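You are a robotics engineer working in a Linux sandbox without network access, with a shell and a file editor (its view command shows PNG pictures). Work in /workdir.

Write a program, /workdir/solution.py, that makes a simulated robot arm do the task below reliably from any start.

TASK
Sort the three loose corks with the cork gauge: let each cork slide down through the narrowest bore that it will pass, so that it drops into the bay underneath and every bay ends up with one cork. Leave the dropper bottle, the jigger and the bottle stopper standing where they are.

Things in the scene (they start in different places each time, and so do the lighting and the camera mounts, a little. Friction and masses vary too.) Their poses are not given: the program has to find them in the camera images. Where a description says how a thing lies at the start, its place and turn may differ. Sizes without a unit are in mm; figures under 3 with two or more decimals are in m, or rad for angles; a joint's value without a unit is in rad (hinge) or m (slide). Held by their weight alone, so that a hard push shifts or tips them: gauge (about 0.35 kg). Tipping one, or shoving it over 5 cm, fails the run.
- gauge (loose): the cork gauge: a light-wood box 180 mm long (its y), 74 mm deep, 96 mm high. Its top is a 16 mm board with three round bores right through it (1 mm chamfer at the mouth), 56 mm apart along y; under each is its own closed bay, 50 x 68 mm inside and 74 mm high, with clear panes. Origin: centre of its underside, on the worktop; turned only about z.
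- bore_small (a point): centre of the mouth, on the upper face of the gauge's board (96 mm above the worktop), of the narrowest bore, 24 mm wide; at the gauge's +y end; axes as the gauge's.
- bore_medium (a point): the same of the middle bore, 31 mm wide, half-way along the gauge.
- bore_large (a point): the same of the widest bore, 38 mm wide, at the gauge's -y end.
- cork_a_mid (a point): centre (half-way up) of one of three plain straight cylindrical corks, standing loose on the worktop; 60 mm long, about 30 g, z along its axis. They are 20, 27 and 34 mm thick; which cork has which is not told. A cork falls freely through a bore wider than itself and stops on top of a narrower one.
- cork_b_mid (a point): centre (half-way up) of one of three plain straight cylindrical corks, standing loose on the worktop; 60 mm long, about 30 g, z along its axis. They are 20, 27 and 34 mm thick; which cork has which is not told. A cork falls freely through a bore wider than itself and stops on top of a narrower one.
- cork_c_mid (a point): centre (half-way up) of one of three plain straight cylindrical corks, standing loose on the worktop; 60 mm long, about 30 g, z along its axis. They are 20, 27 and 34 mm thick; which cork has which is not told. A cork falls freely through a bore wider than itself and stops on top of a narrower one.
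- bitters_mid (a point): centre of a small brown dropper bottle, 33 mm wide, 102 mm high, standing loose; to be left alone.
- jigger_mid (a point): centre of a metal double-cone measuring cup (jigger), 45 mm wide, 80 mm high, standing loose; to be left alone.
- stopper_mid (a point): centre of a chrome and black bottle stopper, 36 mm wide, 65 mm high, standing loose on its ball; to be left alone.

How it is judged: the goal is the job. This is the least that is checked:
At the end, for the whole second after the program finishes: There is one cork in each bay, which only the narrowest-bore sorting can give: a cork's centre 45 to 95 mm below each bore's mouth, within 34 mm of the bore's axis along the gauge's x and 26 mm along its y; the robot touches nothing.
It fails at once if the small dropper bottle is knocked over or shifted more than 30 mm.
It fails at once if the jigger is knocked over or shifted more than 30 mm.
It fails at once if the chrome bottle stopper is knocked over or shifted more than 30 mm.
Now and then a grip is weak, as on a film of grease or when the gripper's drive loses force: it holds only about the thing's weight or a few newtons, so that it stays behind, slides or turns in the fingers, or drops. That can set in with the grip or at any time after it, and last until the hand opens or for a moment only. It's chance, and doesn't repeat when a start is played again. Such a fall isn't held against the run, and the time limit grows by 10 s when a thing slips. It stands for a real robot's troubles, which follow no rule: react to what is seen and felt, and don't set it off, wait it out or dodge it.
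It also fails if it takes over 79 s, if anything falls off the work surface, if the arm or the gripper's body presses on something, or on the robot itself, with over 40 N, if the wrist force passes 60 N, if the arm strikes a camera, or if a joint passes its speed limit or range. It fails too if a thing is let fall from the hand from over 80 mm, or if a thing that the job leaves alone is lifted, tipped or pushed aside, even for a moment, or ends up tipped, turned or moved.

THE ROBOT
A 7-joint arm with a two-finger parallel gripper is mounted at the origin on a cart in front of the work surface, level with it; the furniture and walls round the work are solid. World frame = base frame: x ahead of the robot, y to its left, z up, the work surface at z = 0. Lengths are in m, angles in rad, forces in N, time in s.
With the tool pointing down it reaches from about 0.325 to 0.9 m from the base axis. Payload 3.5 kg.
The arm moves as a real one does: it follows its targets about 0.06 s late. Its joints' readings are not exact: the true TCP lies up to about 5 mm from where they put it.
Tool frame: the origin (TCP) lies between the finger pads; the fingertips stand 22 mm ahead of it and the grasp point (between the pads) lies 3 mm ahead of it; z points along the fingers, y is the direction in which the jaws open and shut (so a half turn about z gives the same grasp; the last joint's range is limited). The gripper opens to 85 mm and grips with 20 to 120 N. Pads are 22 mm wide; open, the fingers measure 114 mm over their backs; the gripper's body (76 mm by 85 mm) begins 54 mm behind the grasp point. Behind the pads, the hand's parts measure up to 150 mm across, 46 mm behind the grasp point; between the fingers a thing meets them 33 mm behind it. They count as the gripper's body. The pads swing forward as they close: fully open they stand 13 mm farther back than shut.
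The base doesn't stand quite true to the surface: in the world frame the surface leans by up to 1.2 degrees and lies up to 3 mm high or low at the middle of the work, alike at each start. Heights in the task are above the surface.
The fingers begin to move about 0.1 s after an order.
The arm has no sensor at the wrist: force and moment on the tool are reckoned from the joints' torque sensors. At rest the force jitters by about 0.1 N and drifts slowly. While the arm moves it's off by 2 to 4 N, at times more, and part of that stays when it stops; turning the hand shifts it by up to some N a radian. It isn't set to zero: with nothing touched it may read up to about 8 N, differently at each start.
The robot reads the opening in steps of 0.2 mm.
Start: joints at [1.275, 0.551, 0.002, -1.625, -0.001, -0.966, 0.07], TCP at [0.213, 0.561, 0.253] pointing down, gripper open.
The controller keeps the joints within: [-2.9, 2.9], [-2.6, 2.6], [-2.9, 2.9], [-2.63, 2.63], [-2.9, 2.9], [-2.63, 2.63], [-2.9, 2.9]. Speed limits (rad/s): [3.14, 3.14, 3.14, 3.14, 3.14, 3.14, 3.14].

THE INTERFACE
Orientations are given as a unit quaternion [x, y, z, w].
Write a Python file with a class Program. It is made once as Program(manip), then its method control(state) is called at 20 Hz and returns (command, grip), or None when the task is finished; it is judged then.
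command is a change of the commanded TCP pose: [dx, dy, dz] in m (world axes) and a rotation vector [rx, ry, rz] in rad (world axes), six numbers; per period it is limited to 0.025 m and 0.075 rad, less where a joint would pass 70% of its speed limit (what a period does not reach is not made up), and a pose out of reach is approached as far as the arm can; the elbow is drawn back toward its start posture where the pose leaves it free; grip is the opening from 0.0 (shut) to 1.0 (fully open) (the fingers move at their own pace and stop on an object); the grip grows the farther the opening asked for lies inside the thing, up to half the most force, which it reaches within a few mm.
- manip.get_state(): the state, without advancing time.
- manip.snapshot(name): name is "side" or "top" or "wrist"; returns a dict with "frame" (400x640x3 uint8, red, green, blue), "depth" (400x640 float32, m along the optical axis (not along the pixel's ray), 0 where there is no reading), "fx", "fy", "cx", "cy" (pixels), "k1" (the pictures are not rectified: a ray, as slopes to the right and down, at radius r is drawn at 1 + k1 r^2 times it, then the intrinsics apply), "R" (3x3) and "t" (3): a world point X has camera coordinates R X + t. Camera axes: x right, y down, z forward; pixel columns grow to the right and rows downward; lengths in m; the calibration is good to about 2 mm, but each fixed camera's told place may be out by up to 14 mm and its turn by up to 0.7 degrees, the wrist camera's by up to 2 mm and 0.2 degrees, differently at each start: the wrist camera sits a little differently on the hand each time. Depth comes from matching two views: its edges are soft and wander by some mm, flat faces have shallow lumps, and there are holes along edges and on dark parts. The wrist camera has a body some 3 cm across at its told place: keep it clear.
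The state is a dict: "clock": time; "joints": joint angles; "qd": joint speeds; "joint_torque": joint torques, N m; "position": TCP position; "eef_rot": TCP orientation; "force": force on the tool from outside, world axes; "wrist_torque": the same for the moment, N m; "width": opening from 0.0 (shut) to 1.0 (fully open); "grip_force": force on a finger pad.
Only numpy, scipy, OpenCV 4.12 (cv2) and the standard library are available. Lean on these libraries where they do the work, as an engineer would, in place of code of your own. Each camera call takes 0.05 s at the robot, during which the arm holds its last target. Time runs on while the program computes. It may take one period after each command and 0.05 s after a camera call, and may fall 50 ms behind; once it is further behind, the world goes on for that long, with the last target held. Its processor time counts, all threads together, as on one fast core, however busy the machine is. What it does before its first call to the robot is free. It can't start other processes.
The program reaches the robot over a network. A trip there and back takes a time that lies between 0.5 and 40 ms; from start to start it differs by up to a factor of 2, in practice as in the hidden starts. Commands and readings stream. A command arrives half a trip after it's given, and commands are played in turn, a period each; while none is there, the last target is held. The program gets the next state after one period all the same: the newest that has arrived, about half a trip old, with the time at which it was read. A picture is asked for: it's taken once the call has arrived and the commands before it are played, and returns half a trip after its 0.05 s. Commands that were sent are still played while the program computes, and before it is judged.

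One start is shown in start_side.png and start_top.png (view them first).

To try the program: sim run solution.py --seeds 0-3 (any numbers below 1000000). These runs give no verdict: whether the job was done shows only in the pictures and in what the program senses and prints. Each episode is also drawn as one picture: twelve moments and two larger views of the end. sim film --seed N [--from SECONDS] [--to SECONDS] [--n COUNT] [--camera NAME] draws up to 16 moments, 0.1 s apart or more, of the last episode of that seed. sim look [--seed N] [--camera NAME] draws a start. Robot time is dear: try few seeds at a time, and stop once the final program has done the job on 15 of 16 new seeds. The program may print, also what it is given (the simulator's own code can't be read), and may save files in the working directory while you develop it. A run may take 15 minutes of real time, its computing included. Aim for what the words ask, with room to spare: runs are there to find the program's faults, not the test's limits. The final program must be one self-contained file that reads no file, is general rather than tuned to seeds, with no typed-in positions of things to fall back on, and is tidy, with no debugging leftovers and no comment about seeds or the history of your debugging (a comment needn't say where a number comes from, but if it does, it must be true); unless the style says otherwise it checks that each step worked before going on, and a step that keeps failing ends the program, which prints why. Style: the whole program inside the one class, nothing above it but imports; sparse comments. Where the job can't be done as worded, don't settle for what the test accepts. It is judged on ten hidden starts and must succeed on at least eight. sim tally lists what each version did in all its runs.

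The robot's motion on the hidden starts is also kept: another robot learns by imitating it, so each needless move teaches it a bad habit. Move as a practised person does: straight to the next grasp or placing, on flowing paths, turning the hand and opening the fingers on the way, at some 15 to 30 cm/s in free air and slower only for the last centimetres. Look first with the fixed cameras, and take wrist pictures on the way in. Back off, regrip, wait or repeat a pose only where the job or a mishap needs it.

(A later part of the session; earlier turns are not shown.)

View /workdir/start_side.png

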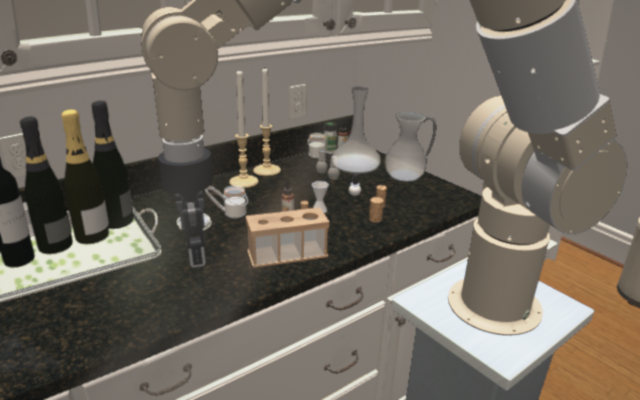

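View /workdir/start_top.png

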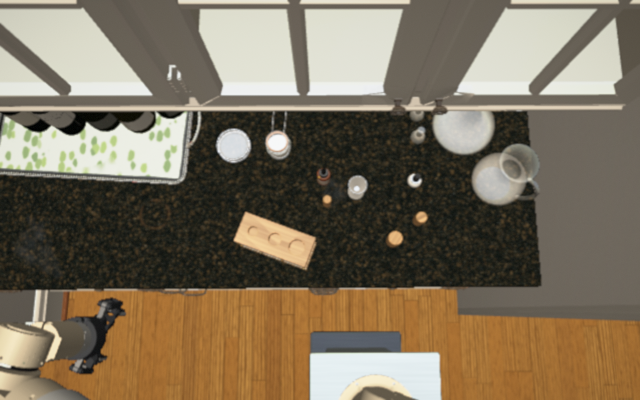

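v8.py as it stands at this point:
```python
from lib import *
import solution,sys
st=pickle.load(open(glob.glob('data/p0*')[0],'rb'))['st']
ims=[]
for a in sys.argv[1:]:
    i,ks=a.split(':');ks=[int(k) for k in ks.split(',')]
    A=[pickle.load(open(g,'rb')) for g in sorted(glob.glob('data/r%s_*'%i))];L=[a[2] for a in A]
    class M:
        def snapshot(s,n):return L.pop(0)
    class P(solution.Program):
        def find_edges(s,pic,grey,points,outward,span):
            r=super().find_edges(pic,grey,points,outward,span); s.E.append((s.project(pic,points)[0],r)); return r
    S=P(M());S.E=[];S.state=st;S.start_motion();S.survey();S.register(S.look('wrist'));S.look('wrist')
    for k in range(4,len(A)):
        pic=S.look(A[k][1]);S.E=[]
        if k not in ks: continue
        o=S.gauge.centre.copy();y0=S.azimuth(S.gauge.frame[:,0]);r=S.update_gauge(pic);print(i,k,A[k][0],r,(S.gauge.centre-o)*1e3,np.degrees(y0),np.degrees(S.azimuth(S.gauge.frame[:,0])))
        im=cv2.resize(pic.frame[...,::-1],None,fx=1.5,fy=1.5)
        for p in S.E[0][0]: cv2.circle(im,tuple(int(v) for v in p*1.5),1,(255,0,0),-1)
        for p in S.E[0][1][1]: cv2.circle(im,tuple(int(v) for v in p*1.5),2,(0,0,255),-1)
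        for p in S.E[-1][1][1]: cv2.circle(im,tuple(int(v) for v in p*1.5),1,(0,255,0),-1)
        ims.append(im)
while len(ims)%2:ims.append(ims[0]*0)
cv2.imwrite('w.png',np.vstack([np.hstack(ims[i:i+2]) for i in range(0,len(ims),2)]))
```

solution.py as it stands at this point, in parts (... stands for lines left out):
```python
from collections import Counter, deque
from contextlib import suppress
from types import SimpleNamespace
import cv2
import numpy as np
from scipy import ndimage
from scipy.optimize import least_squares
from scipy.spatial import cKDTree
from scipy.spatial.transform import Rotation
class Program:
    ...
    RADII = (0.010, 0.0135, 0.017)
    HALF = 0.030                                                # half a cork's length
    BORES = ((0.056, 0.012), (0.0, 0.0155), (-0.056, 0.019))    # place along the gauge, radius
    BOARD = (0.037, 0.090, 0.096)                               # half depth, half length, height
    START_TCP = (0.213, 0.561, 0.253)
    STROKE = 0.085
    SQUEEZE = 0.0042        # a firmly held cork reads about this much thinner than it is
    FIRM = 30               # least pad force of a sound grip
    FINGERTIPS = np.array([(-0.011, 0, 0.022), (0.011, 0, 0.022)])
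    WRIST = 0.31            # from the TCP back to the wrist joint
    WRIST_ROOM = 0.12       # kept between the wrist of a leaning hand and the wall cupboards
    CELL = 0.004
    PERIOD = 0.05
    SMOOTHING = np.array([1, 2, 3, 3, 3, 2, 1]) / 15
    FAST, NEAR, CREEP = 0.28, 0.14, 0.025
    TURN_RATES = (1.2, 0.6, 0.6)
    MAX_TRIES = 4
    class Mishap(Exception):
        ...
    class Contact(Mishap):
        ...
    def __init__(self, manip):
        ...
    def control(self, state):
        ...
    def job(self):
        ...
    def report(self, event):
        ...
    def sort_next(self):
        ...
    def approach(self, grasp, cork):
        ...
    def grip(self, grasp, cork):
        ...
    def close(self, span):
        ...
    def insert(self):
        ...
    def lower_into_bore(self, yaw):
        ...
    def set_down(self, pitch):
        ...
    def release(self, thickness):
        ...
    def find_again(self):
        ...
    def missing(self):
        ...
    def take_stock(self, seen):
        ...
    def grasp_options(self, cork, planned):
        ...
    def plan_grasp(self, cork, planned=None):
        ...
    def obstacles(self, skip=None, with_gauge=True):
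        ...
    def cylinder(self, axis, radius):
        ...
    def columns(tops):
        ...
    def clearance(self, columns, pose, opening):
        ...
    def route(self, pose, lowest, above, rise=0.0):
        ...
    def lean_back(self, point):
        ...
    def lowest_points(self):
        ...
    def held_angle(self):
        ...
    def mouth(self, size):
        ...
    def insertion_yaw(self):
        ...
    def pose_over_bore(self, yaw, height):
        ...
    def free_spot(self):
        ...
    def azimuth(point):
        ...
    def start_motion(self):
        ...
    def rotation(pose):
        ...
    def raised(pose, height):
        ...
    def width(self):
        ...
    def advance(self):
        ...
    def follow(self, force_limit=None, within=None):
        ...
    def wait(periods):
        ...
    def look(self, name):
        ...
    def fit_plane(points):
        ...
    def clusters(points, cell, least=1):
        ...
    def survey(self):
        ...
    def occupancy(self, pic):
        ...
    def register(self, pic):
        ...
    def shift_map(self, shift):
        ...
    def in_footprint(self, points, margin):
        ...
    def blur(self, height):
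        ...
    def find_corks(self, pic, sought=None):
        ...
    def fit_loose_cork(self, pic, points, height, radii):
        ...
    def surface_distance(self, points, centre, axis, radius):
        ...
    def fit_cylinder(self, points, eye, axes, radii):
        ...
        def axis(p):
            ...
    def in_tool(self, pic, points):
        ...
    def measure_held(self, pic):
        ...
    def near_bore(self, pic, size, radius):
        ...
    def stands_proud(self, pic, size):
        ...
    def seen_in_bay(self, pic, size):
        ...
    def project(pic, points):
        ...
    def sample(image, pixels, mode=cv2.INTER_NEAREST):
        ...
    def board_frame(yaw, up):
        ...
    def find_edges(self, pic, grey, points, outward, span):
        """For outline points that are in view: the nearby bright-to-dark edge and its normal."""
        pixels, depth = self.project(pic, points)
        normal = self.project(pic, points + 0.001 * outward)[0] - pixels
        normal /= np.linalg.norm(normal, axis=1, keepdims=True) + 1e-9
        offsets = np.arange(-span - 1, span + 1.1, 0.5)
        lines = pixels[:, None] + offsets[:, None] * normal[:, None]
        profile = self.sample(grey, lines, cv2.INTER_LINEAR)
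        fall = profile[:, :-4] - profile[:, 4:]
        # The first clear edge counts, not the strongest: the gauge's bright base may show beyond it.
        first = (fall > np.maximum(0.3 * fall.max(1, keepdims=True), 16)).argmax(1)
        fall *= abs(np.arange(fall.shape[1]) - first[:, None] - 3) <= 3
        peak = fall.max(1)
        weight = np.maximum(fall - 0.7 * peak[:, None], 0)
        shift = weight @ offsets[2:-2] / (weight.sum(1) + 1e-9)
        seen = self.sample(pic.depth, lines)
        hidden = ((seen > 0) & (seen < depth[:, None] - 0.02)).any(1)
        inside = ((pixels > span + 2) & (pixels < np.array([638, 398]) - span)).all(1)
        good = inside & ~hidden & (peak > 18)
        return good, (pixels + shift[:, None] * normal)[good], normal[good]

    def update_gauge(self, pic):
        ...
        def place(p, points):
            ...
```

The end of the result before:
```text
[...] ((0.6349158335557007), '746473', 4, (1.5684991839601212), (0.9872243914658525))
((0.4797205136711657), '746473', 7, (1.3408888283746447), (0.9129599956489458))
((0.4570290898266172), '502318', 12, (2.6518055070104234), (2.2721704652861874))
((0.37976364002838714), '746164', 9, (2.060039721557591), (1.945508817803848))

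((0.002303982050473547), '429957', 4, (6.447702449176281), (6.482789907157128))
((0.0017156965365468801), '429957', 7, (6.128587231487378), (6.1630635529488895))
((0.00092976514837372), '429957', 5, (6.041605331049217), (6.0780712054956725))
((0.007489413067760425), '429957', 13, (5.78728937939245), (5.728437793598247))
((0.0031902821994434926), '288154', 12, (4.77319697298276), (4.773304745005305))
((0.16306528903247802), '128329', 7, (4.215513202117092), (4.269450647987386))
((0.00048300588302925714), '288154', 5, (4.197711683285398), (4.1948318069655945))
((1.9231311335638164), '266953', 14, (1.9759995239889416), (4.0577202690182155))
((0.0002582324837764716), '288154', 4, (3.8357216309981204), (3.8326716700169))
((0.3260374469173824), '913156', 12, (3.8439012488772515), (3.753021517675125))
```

```bash
cd /workdir && python3 v8.py 429957:4,7,10,13 266953:14 128329:7
```

View /workdir/w.png

```text
429957 4 4.9917 True [-1.5591  2.9095 -0.0987] -26.97484301031571 -26.96696355182306
429957 7 10.1833 True [ 0.2261 -0.2827  0.0749] -26.96696355182306 -26.919408167710163
429957 10 15.7333 False [0. 0. 0.] -26.919408167710163 -26.919408167710163
Traceback (most recent call last):
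  File "/workdir/v8.py", line 19, in <module>
    for p in S.E[0][0]: cv2.circle(im,tuple(int(v) for v in p*1.5),1,(255,0,0),-1)
             ~~~^^^
IndexError: list index out of range
```

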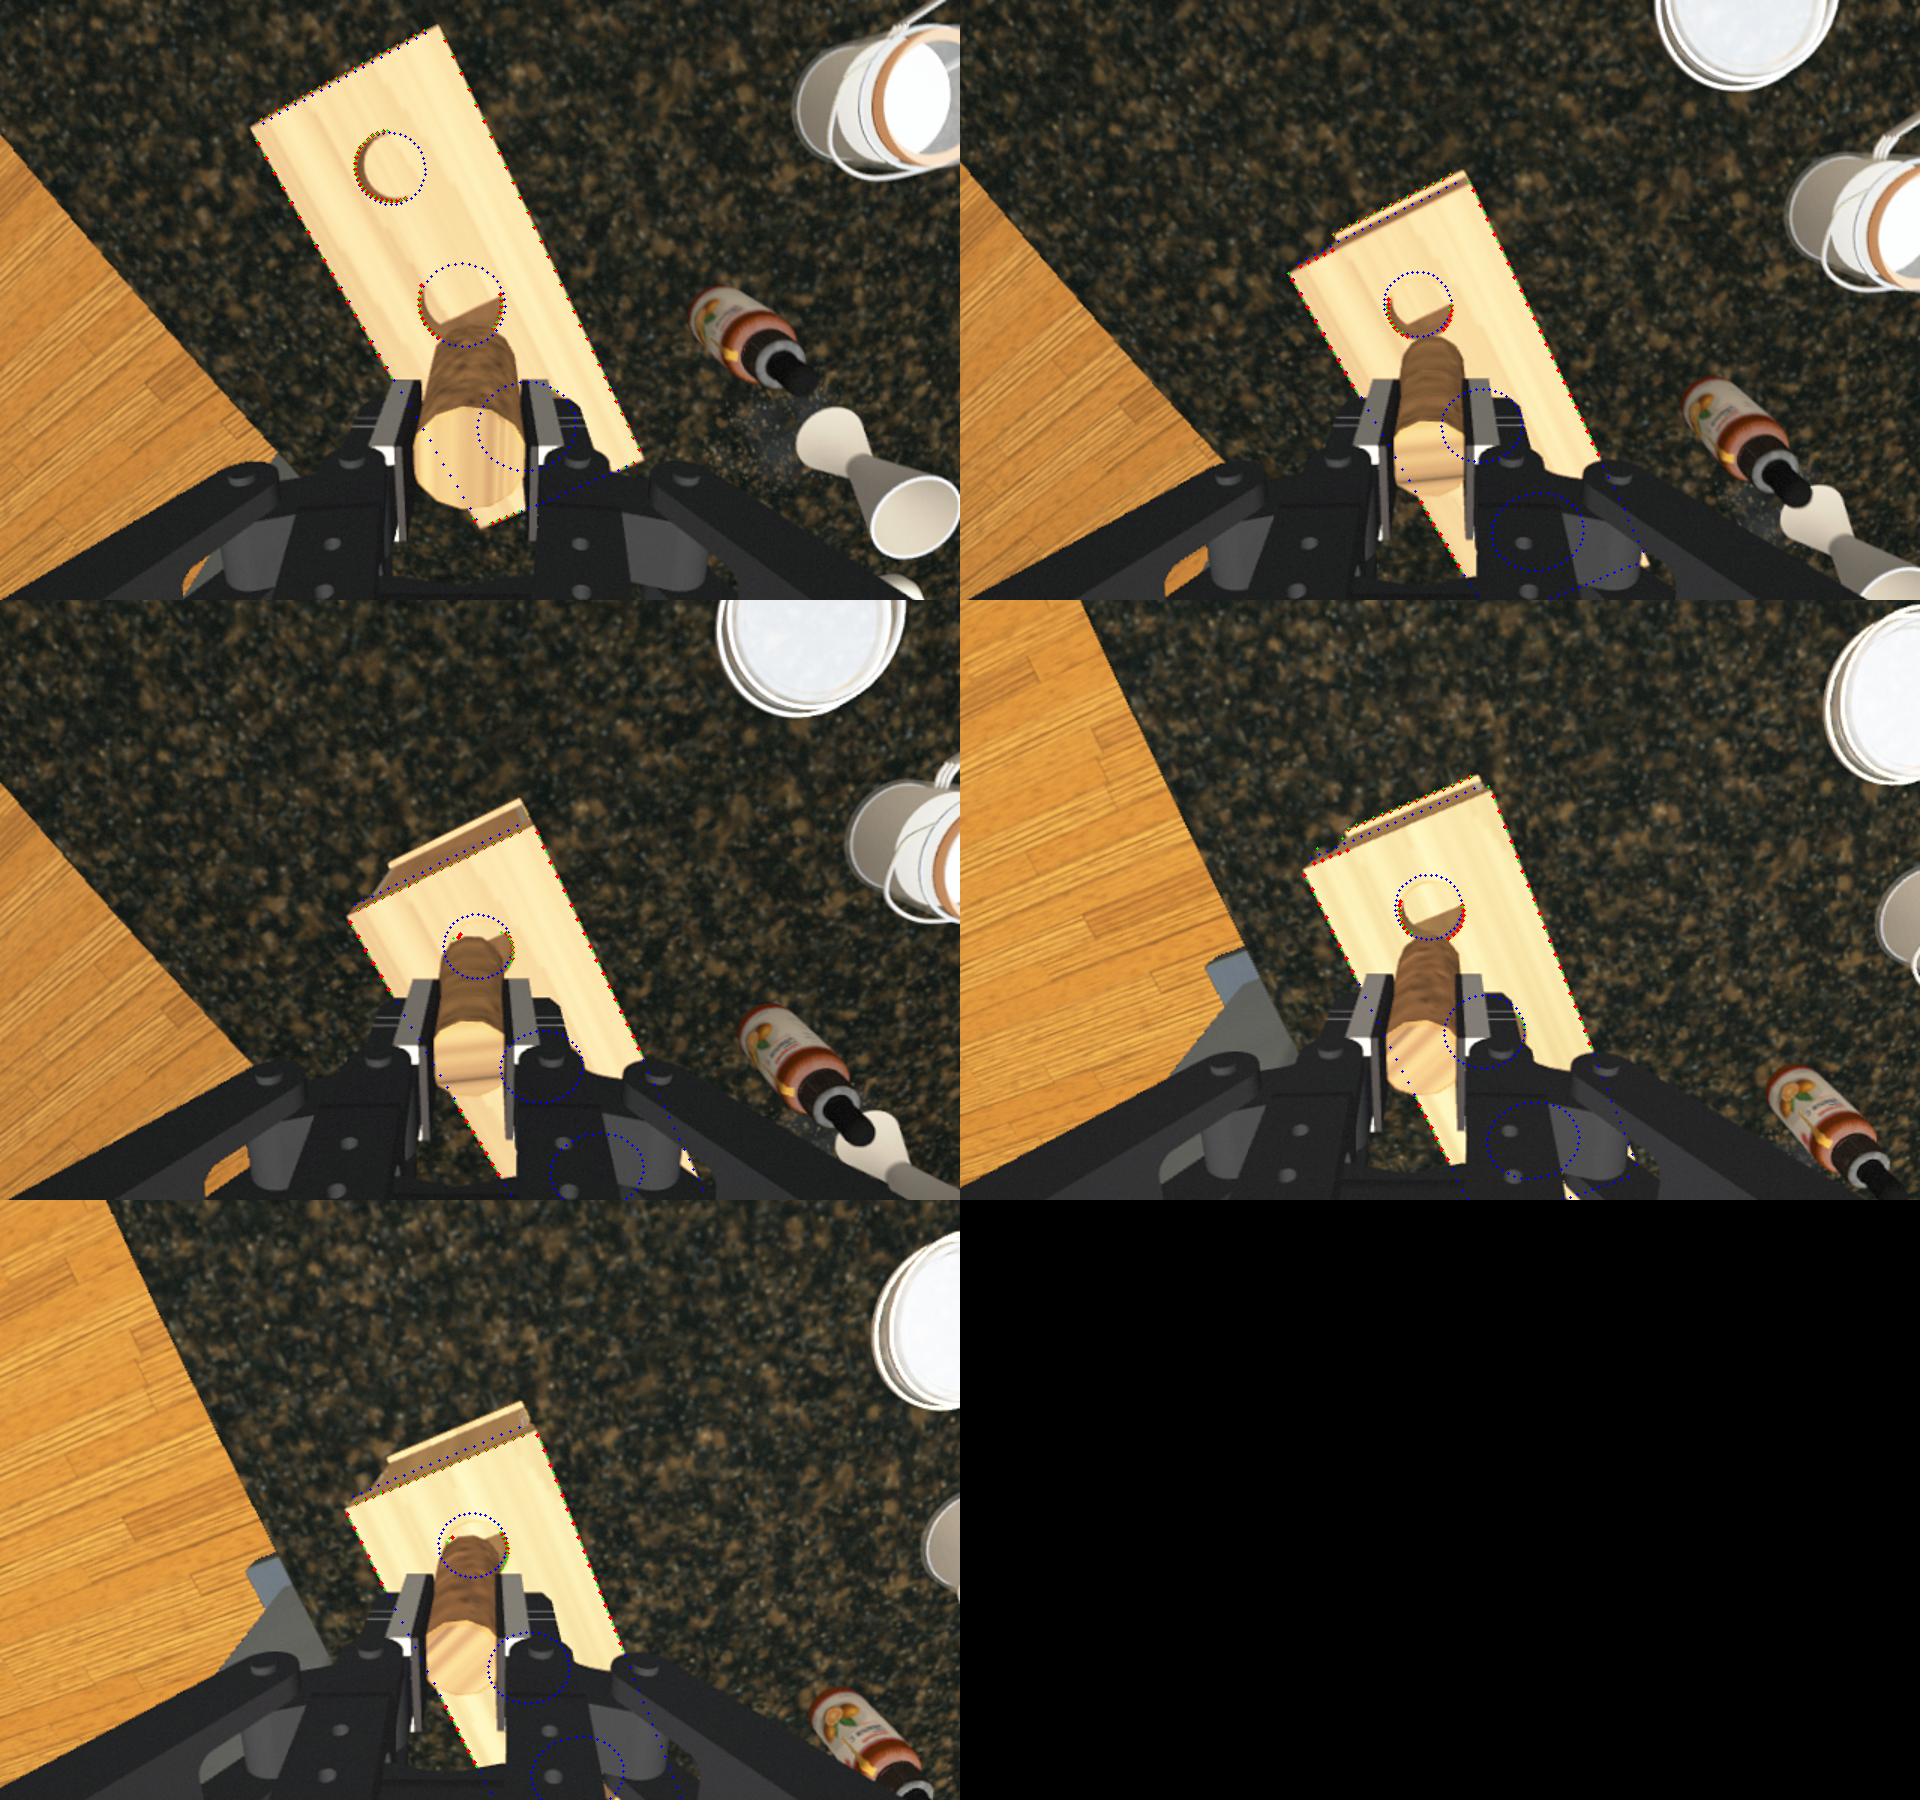

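```bash
cd /workdir && sed -i 's/^        im=cv2.resize/        if not S.E: continue\n        im=cv2.resize/' v8.py && python3 v8.py 429957:4,13 266953:14 128329:7
```

View /workdir/w.png

```text
429957 4 4.9917 True [-1.5591  2.9095 -0.0987] -26.97484301031571 -26.96696355182306
429957 13 21.875 True [ 5.9733 -8.5236 -0.7252] -26.96696355182306 -26.892239634659145
266953 14 40.3917 True [ 4.3228 -1.7871 -3.6088] -17.806221008300778 -17.274115002742743
128329 7 11.4917 True [ 1.1865  6.0532 -0.5057] -25.82979567581288 -26.23249130944672
```

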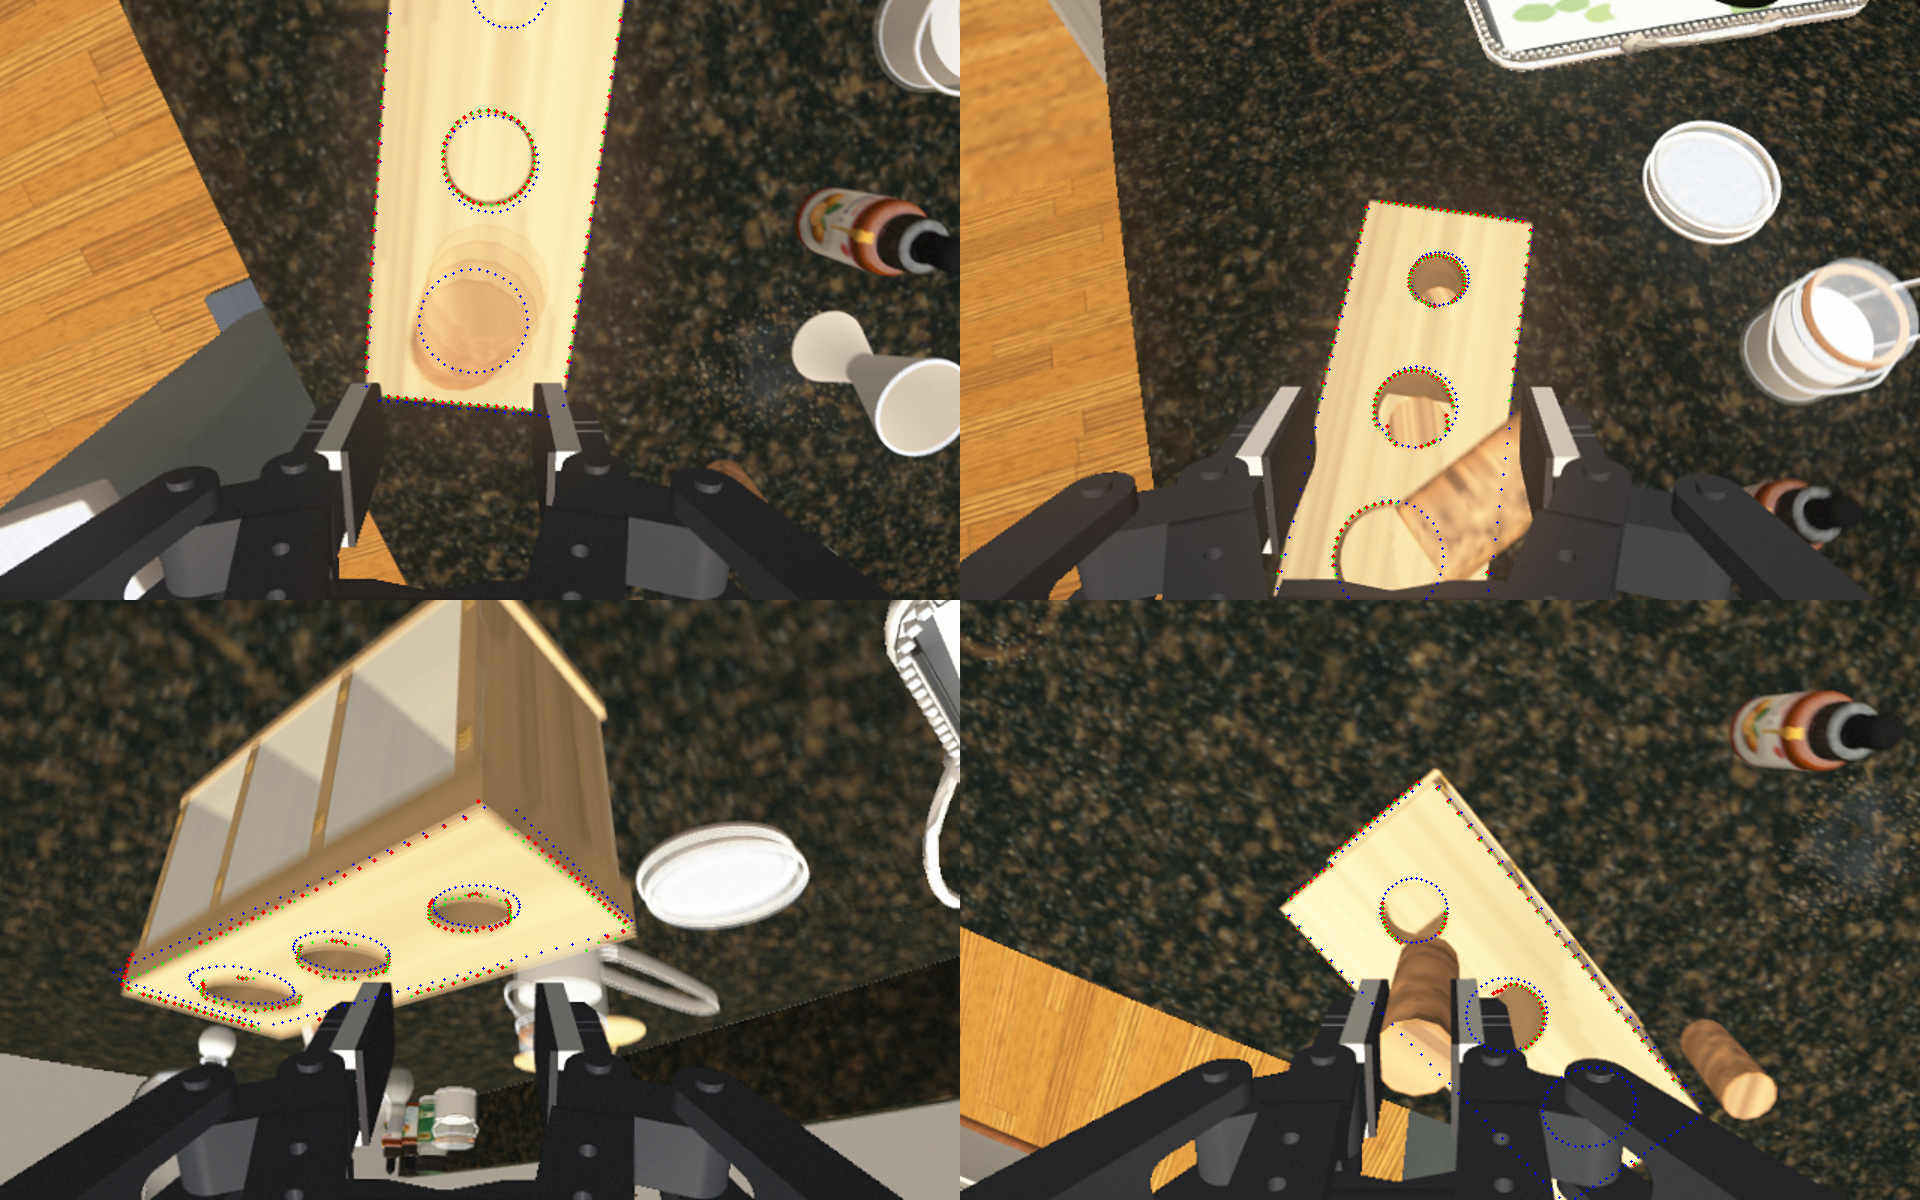

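```bash
cd /workdir && sed -i 's/"""For outline points that are in view: the nearby bright-to-dark edge and its normal."""/"""For outline points that are in view: the nearby bright-to-dark edge and its normal."""/' solution.py && sim run solution.py --seeds 200-215 > g.txt 2>&1; grep -v drawn g.txt | sed 's/peaks (forces smoothed over 0.04 s; joint_speed as a share of its limit)//' | grep -v printed:
```

```text
seed 200: ran (21.09 s, 0.06 s of it while the program computed)
  : {'wrist_N': 6.29, 'joint_speed': 0.23}
    All three corks went down their bores.
seed 201: ran (27.02 s, 0.05 s of it while the program computed)
  : {'wrist_N': 6.45, 'joint_speed': 0.25}
    10.9 s: the cork slipped out of the fingers
    13.6 s: the cork slipped out of the fingers
    All three corks went down their bores.
seed 202: ran (20.73 s, 0.07 s of it while the program computed)
  : {'wrist_N': 7.17, 'joint_speed': 0.23}
    All three corks went down their bores.
seed 203: ran (20.27 s, 0.06 s of it while the program computed)
  : {'wrist_N': 6.04, 'joint_speed': 0.24}
    All three corks went down their bores.
seed 204: ran (20.65 s)
  : {'wrist_N': 6.39, 'joint_speed': 0.22}
    All three corks went down their bores.
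seed 205: ran (20.47 s, 0.06 s of it while the program computed)
  : {'wrist_N': 6.51, 'joint_speed': 0.23}
    All three corks went down their bores.
seed 206: ran (19.92 s, 0.05 s of it while the program computed)
  : {'wrist_N': 6.01, 'joint_speed': 0.23}
    All three corks went down their bores.
seed 207: ran (20.69 s, 0.06 s of it while the program computed)
  : {'wrist_N': 6.29, 'joint_speed': 0.23}
    All three corks went down their bores.
seed 208: ran (19.74 s, 0.07 s of it while the program computed)
  : {'wrist_N': 6.42, 'joint_speed': 0.3}
    All three corks went down their bores.
seed 209: ran (21.06 s)
  : {'wrist_N': 6.27, 'joint_speed': 0.22}
    All three corks went down their bores.
seed 210: ran (21.34 s, 0.05 s of it while the program computed)
  : {'wrist_N': 6.59, 'joint_speed': 0.23}
    All three corks went down their bores.
seed 211: ran (20.6 s, 0.05 s of it while the program computed)
  : {'wrist_N': 6.08, 'joint_speed': 0.22}
    All three corks went down their bores.
seed 212: ran (21.18 s, 0.07 s of it while the program computed)
  : {'wrist_N': 7.41, 'joint_speed': 0.22}
    All three corks went down their bores.
seed 213: ran (21.65 s)
  : {'wrist_N': 6.22, 'joint_speed': 0.23}
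    All three corks went down their bores.
seed 214: ran (20.56 s, 0.05 s of it while the program computed)
  : {'wrist_N': 6.8, 'joint_speed': 0.24}
    All three corks went down their bores.
seed 215: ran (21.81 s)
  : {'wrist_N': 6.3, 'joint_speed': 0.23}
    All three corks went down their bores.
16 run
```

```bash
cd /workdir && cat > ends.py <<'E'
import re,subprocess,cv2,numpy as np
ims=[]
for s,t in re.findall(r'seed (\d+): ran \(([\d.]+) s',open('g.txt').read()):
    t=float(t)
    o=subprocess.run(f'sim film --seed {s} --from {t-0.1:.2f} --to {t:.2f} --n 1 --camera side',shell=True,capture_output=True,text=True).stdout
    im=cv2.imread(re.search(r'/workdir/\S+png',o).group(0)); cv2.imwrite(f'data/end{s}.png',im)
    c=cv2.resize(im[170:370,120:420],None,fx=1.65,fy=1.65,interpolation=cv2.INTER_CUBIC);cv2.putText(c,s,(5,22),0,.8,(0,255,0),2);ims.append(c)
cv2.imwrite('w.png',np.vstack([np.hstack(ims[i:i+4]) for i in range(0,16,4)]))
E
python3 ends.py; sim tally | tail -2
```

View /workdir/w.png

```text
version 12, dev.py: 2 runs, on seeds 105,115; peak wrist force 16 N, highest fall 43 mm, largest shift of a thing to be left alone 0 mm
version 13, solution.py as it stands: 16 runs, on seeds 200-215; peak wrist force 7 N, highest fall 43 mm, largest shift of a thing to be left alone 0 mm
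```

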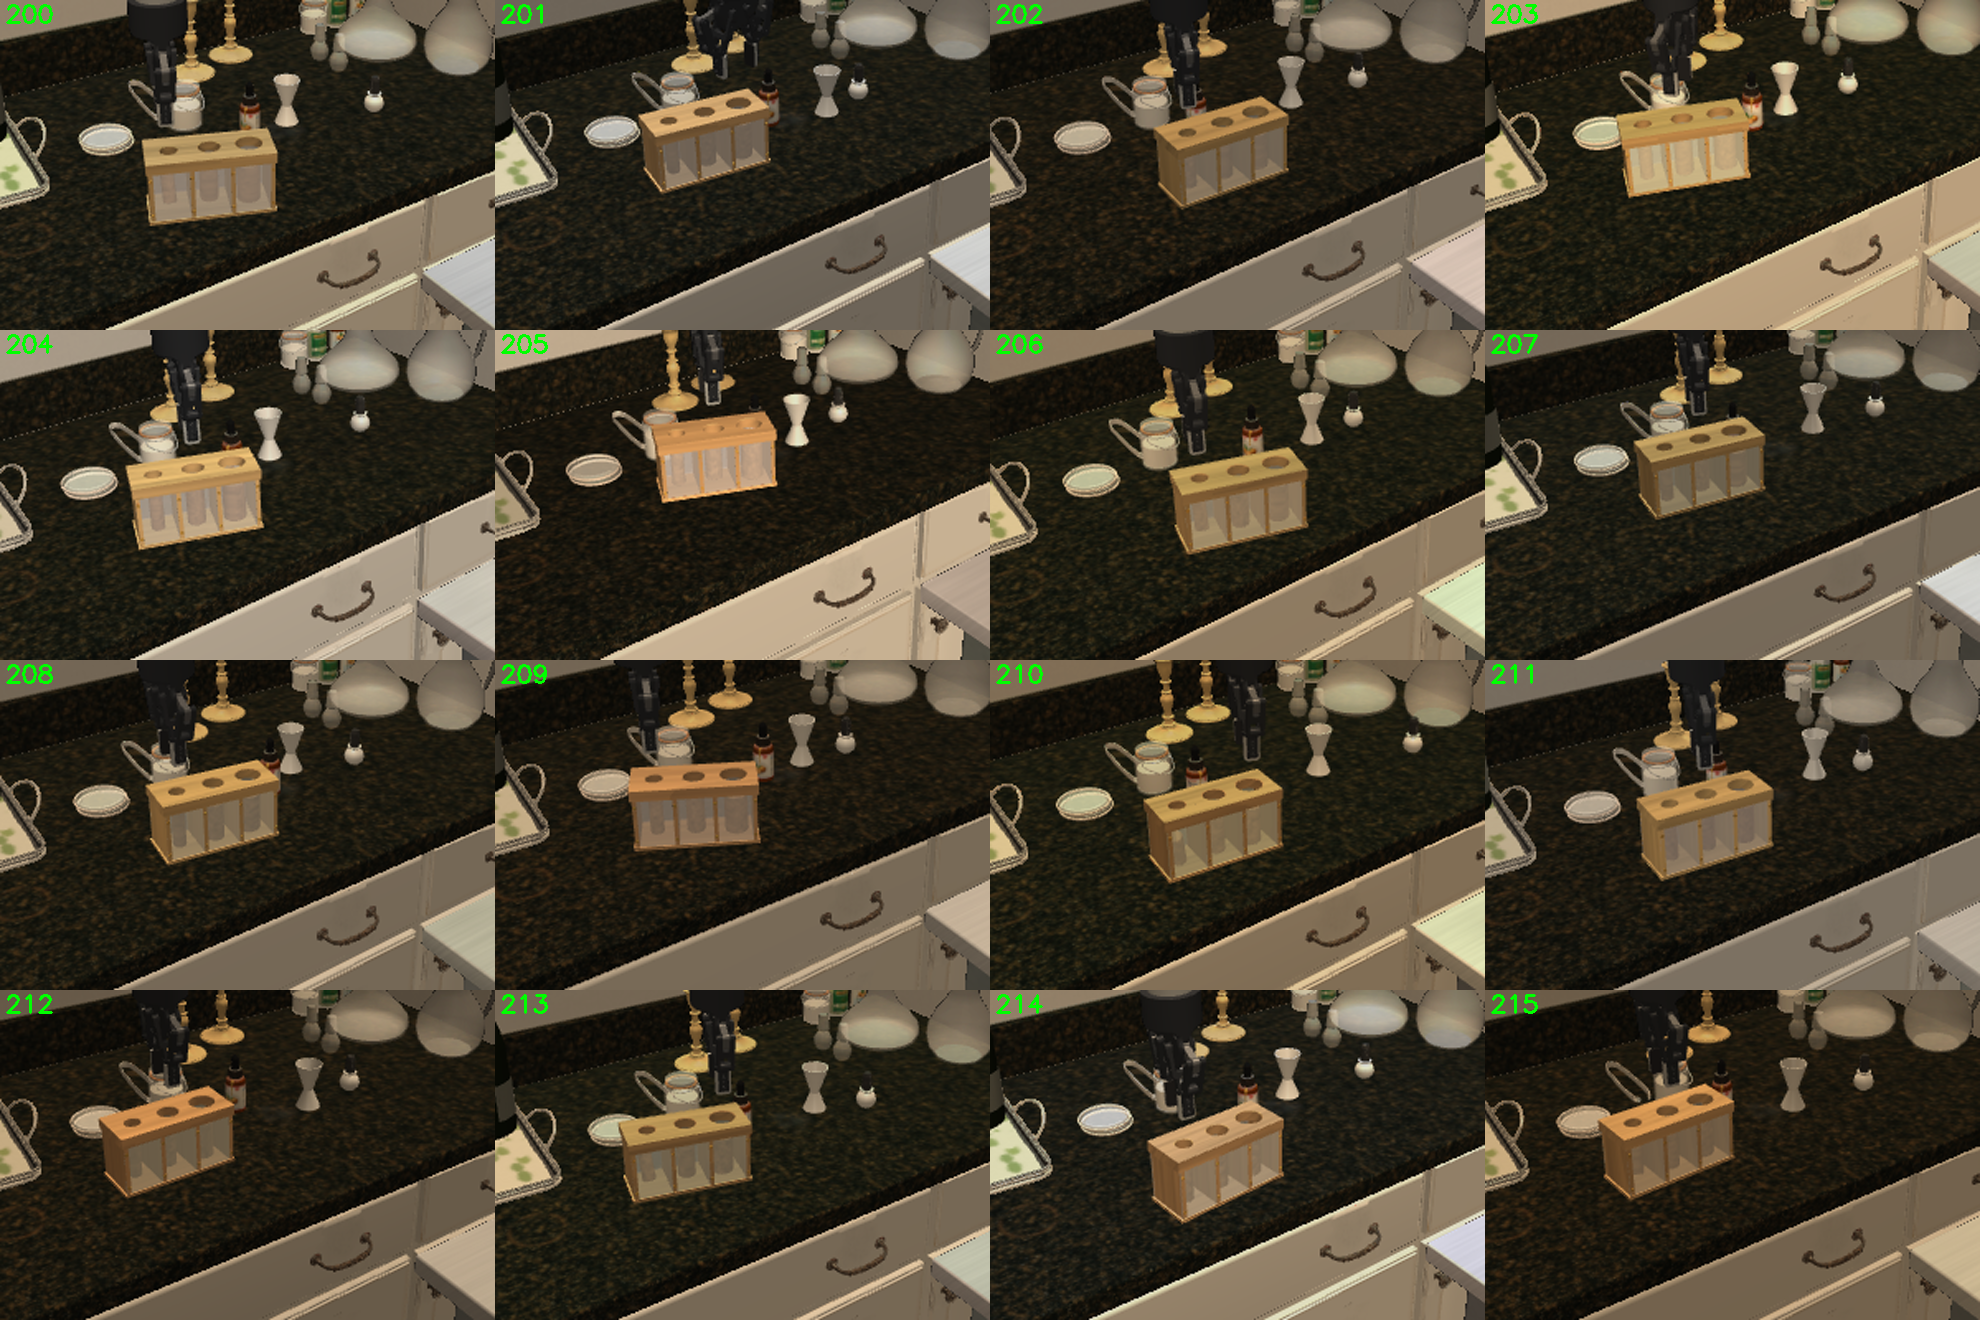

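```bash
cd /workdir && cat > ends2.py <<'E'
import cv2,numpy as np
C=[(210,180),(706,145),(1222,158),(1686,152),(195,502),(715,462),(1240,505),(1700,472),(214,815),(695,812),(1214,830),(1706,828),(168,1146),(686,1156),(1216,1166),(1666,1146)]
ims=[]
for k,(x,y) in enumerate(C):
    x=int((x-495*(k%4))/1.65+120);y=int((y-330*(k//4))/1.65+170)
    c=cv2.imread(f'data/end{200+k}.png')[y-36:y+36,x-48:x+48].astype(np.float32)
    core=c[34:52,22:74].reshape(-1,3);lo,hi=np.percentile(core,(2,98),axis=0)
    c=np.clip((c-lo)/(hi-lo)*170+50,0,255).astype(np.uint8)
    c=cv2.resize(c,None,fx=5,fy=5,interpolation=cv2.INTER_CUBIC);cv2.putText(c,str(200+k),(5,22),0,.8,(0,255,0),2);ims.append(c)
cv2.imwrite('w.png',np.vstack([np.hstack(ims[i:i+4]) for i in range(0,16,4)]))
E
python3 ends2.py; sim film --seed 201 --from 9.8 --to 17.3 --n 16 --camera wrist
```

View /workdir/w.png

```text
picture: /workdir/pics/part_21_201.png
```

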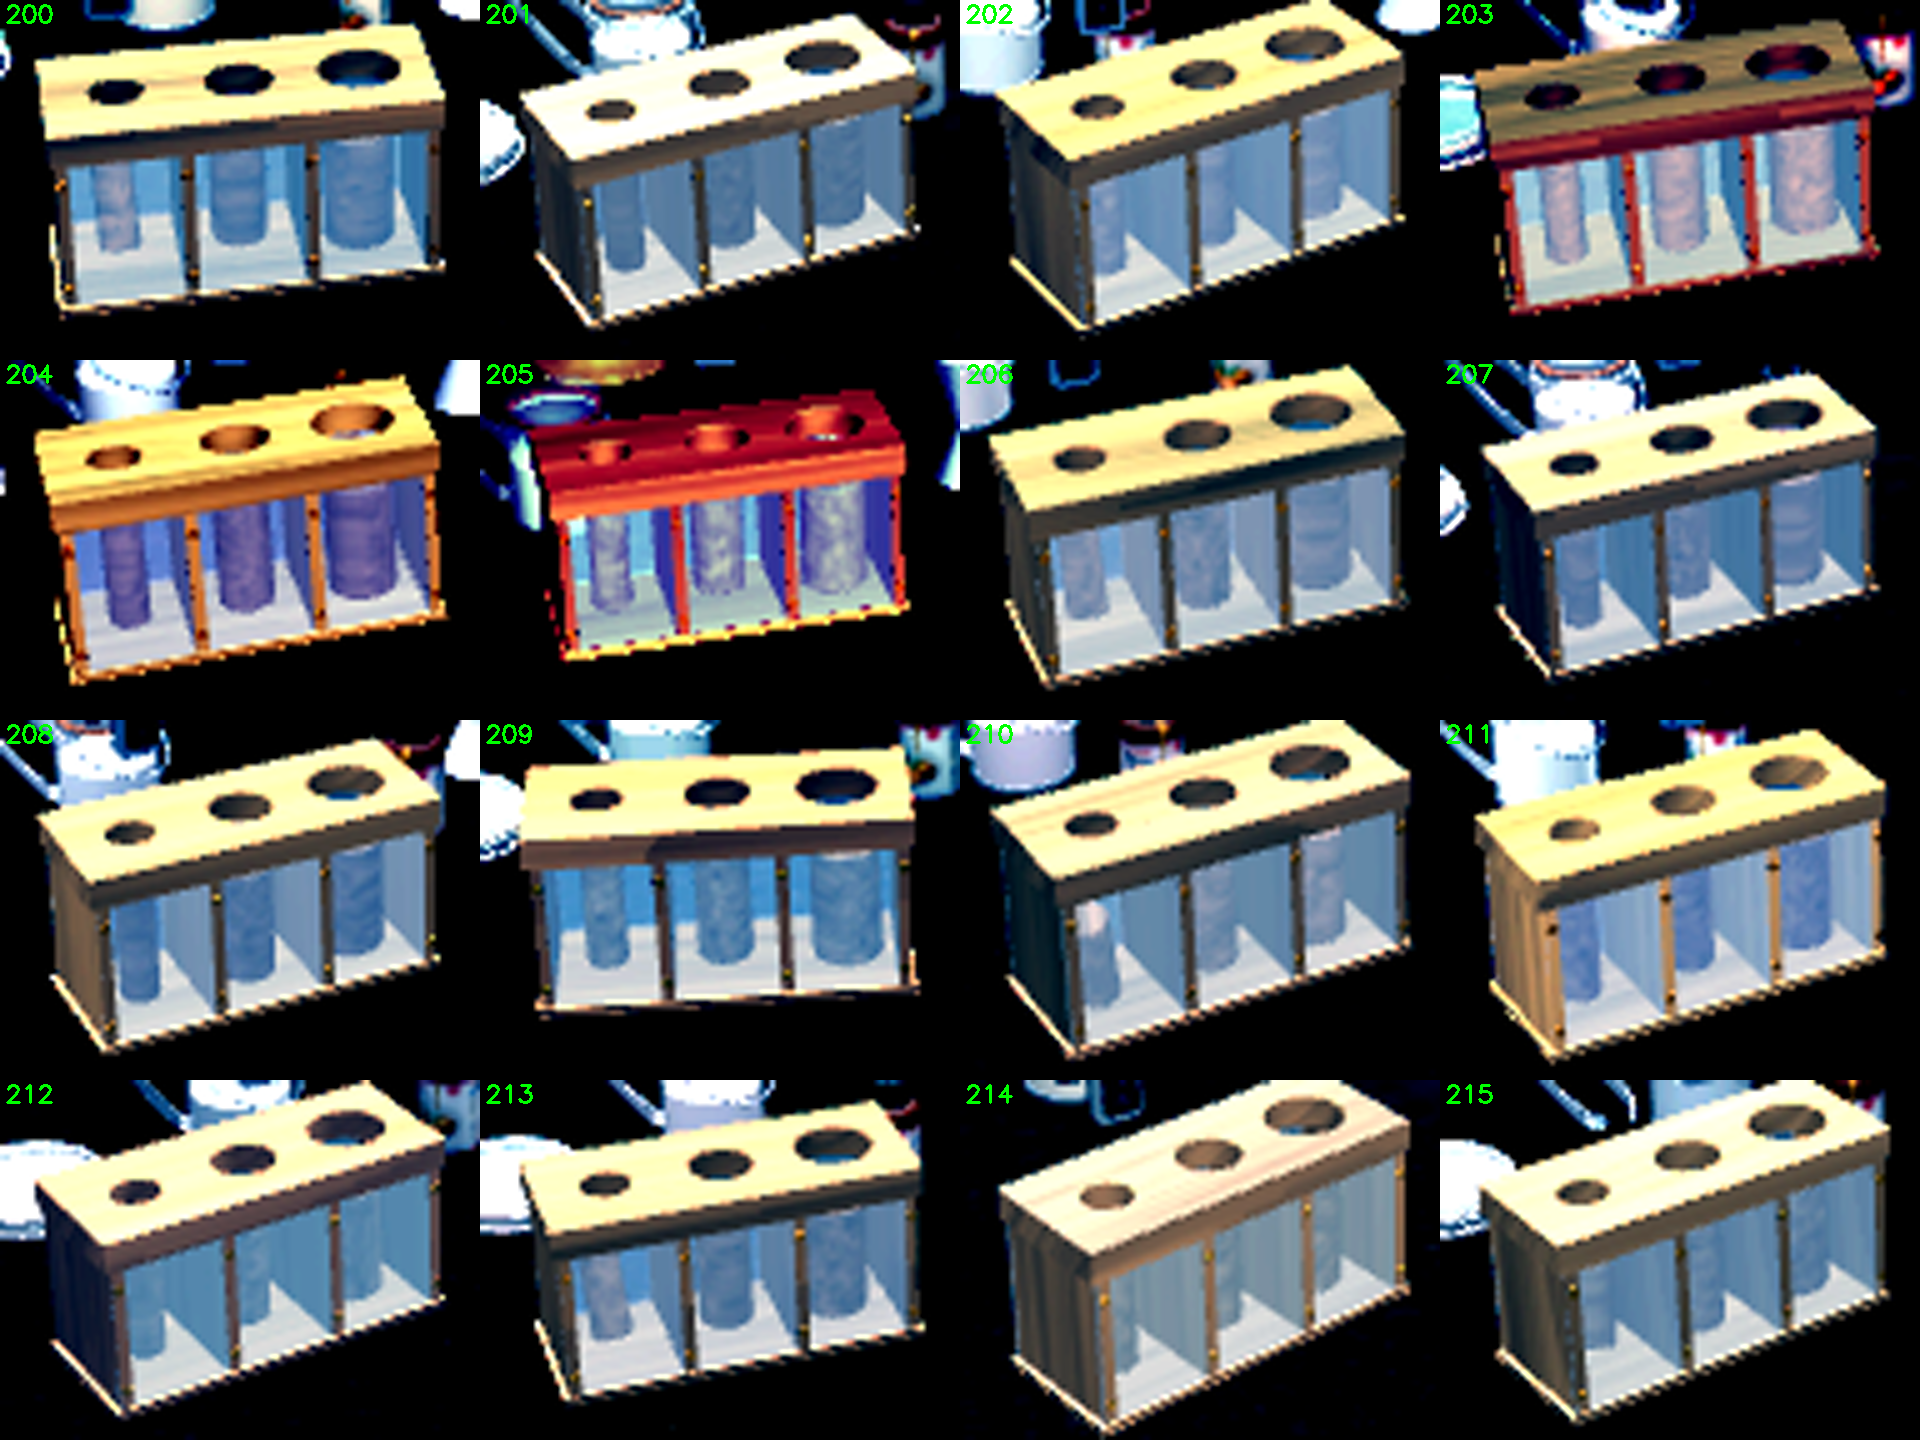

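View /workdir/pics/part_21_201.png

```bash
cd /workdir && grep -nE "seed|pickle|open\(|debug|TODO" solution.py; python3 -m pyflakes solution.py 2>&1 | head -3; wc -l solution.py; sim tally | tail -1
```

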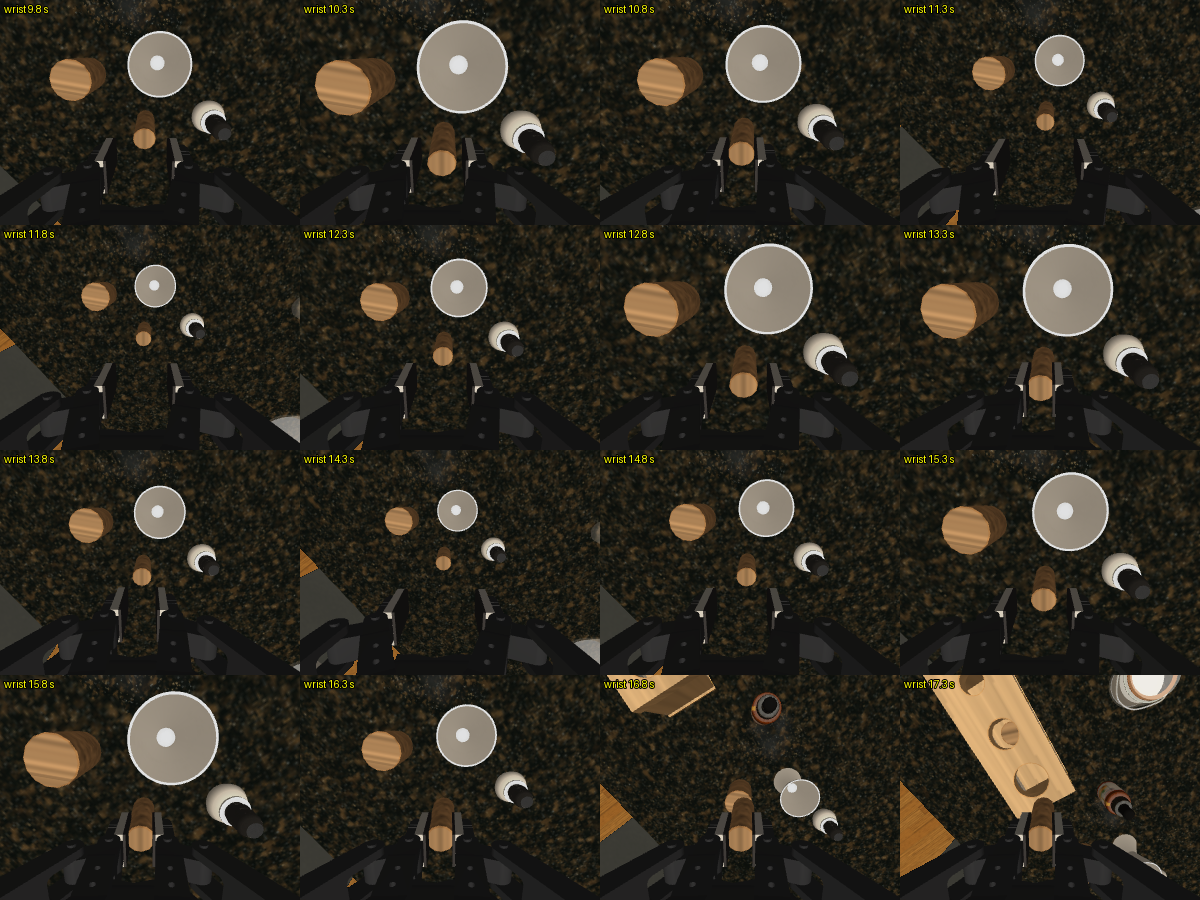

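```text
909 solution.py
version 13, solution.py as it stands: 16 runs, on seeds 200-215; peak wrist force 7 N, highest fall 43 mm, largest shift of a thing to be left alone 0 mm
```

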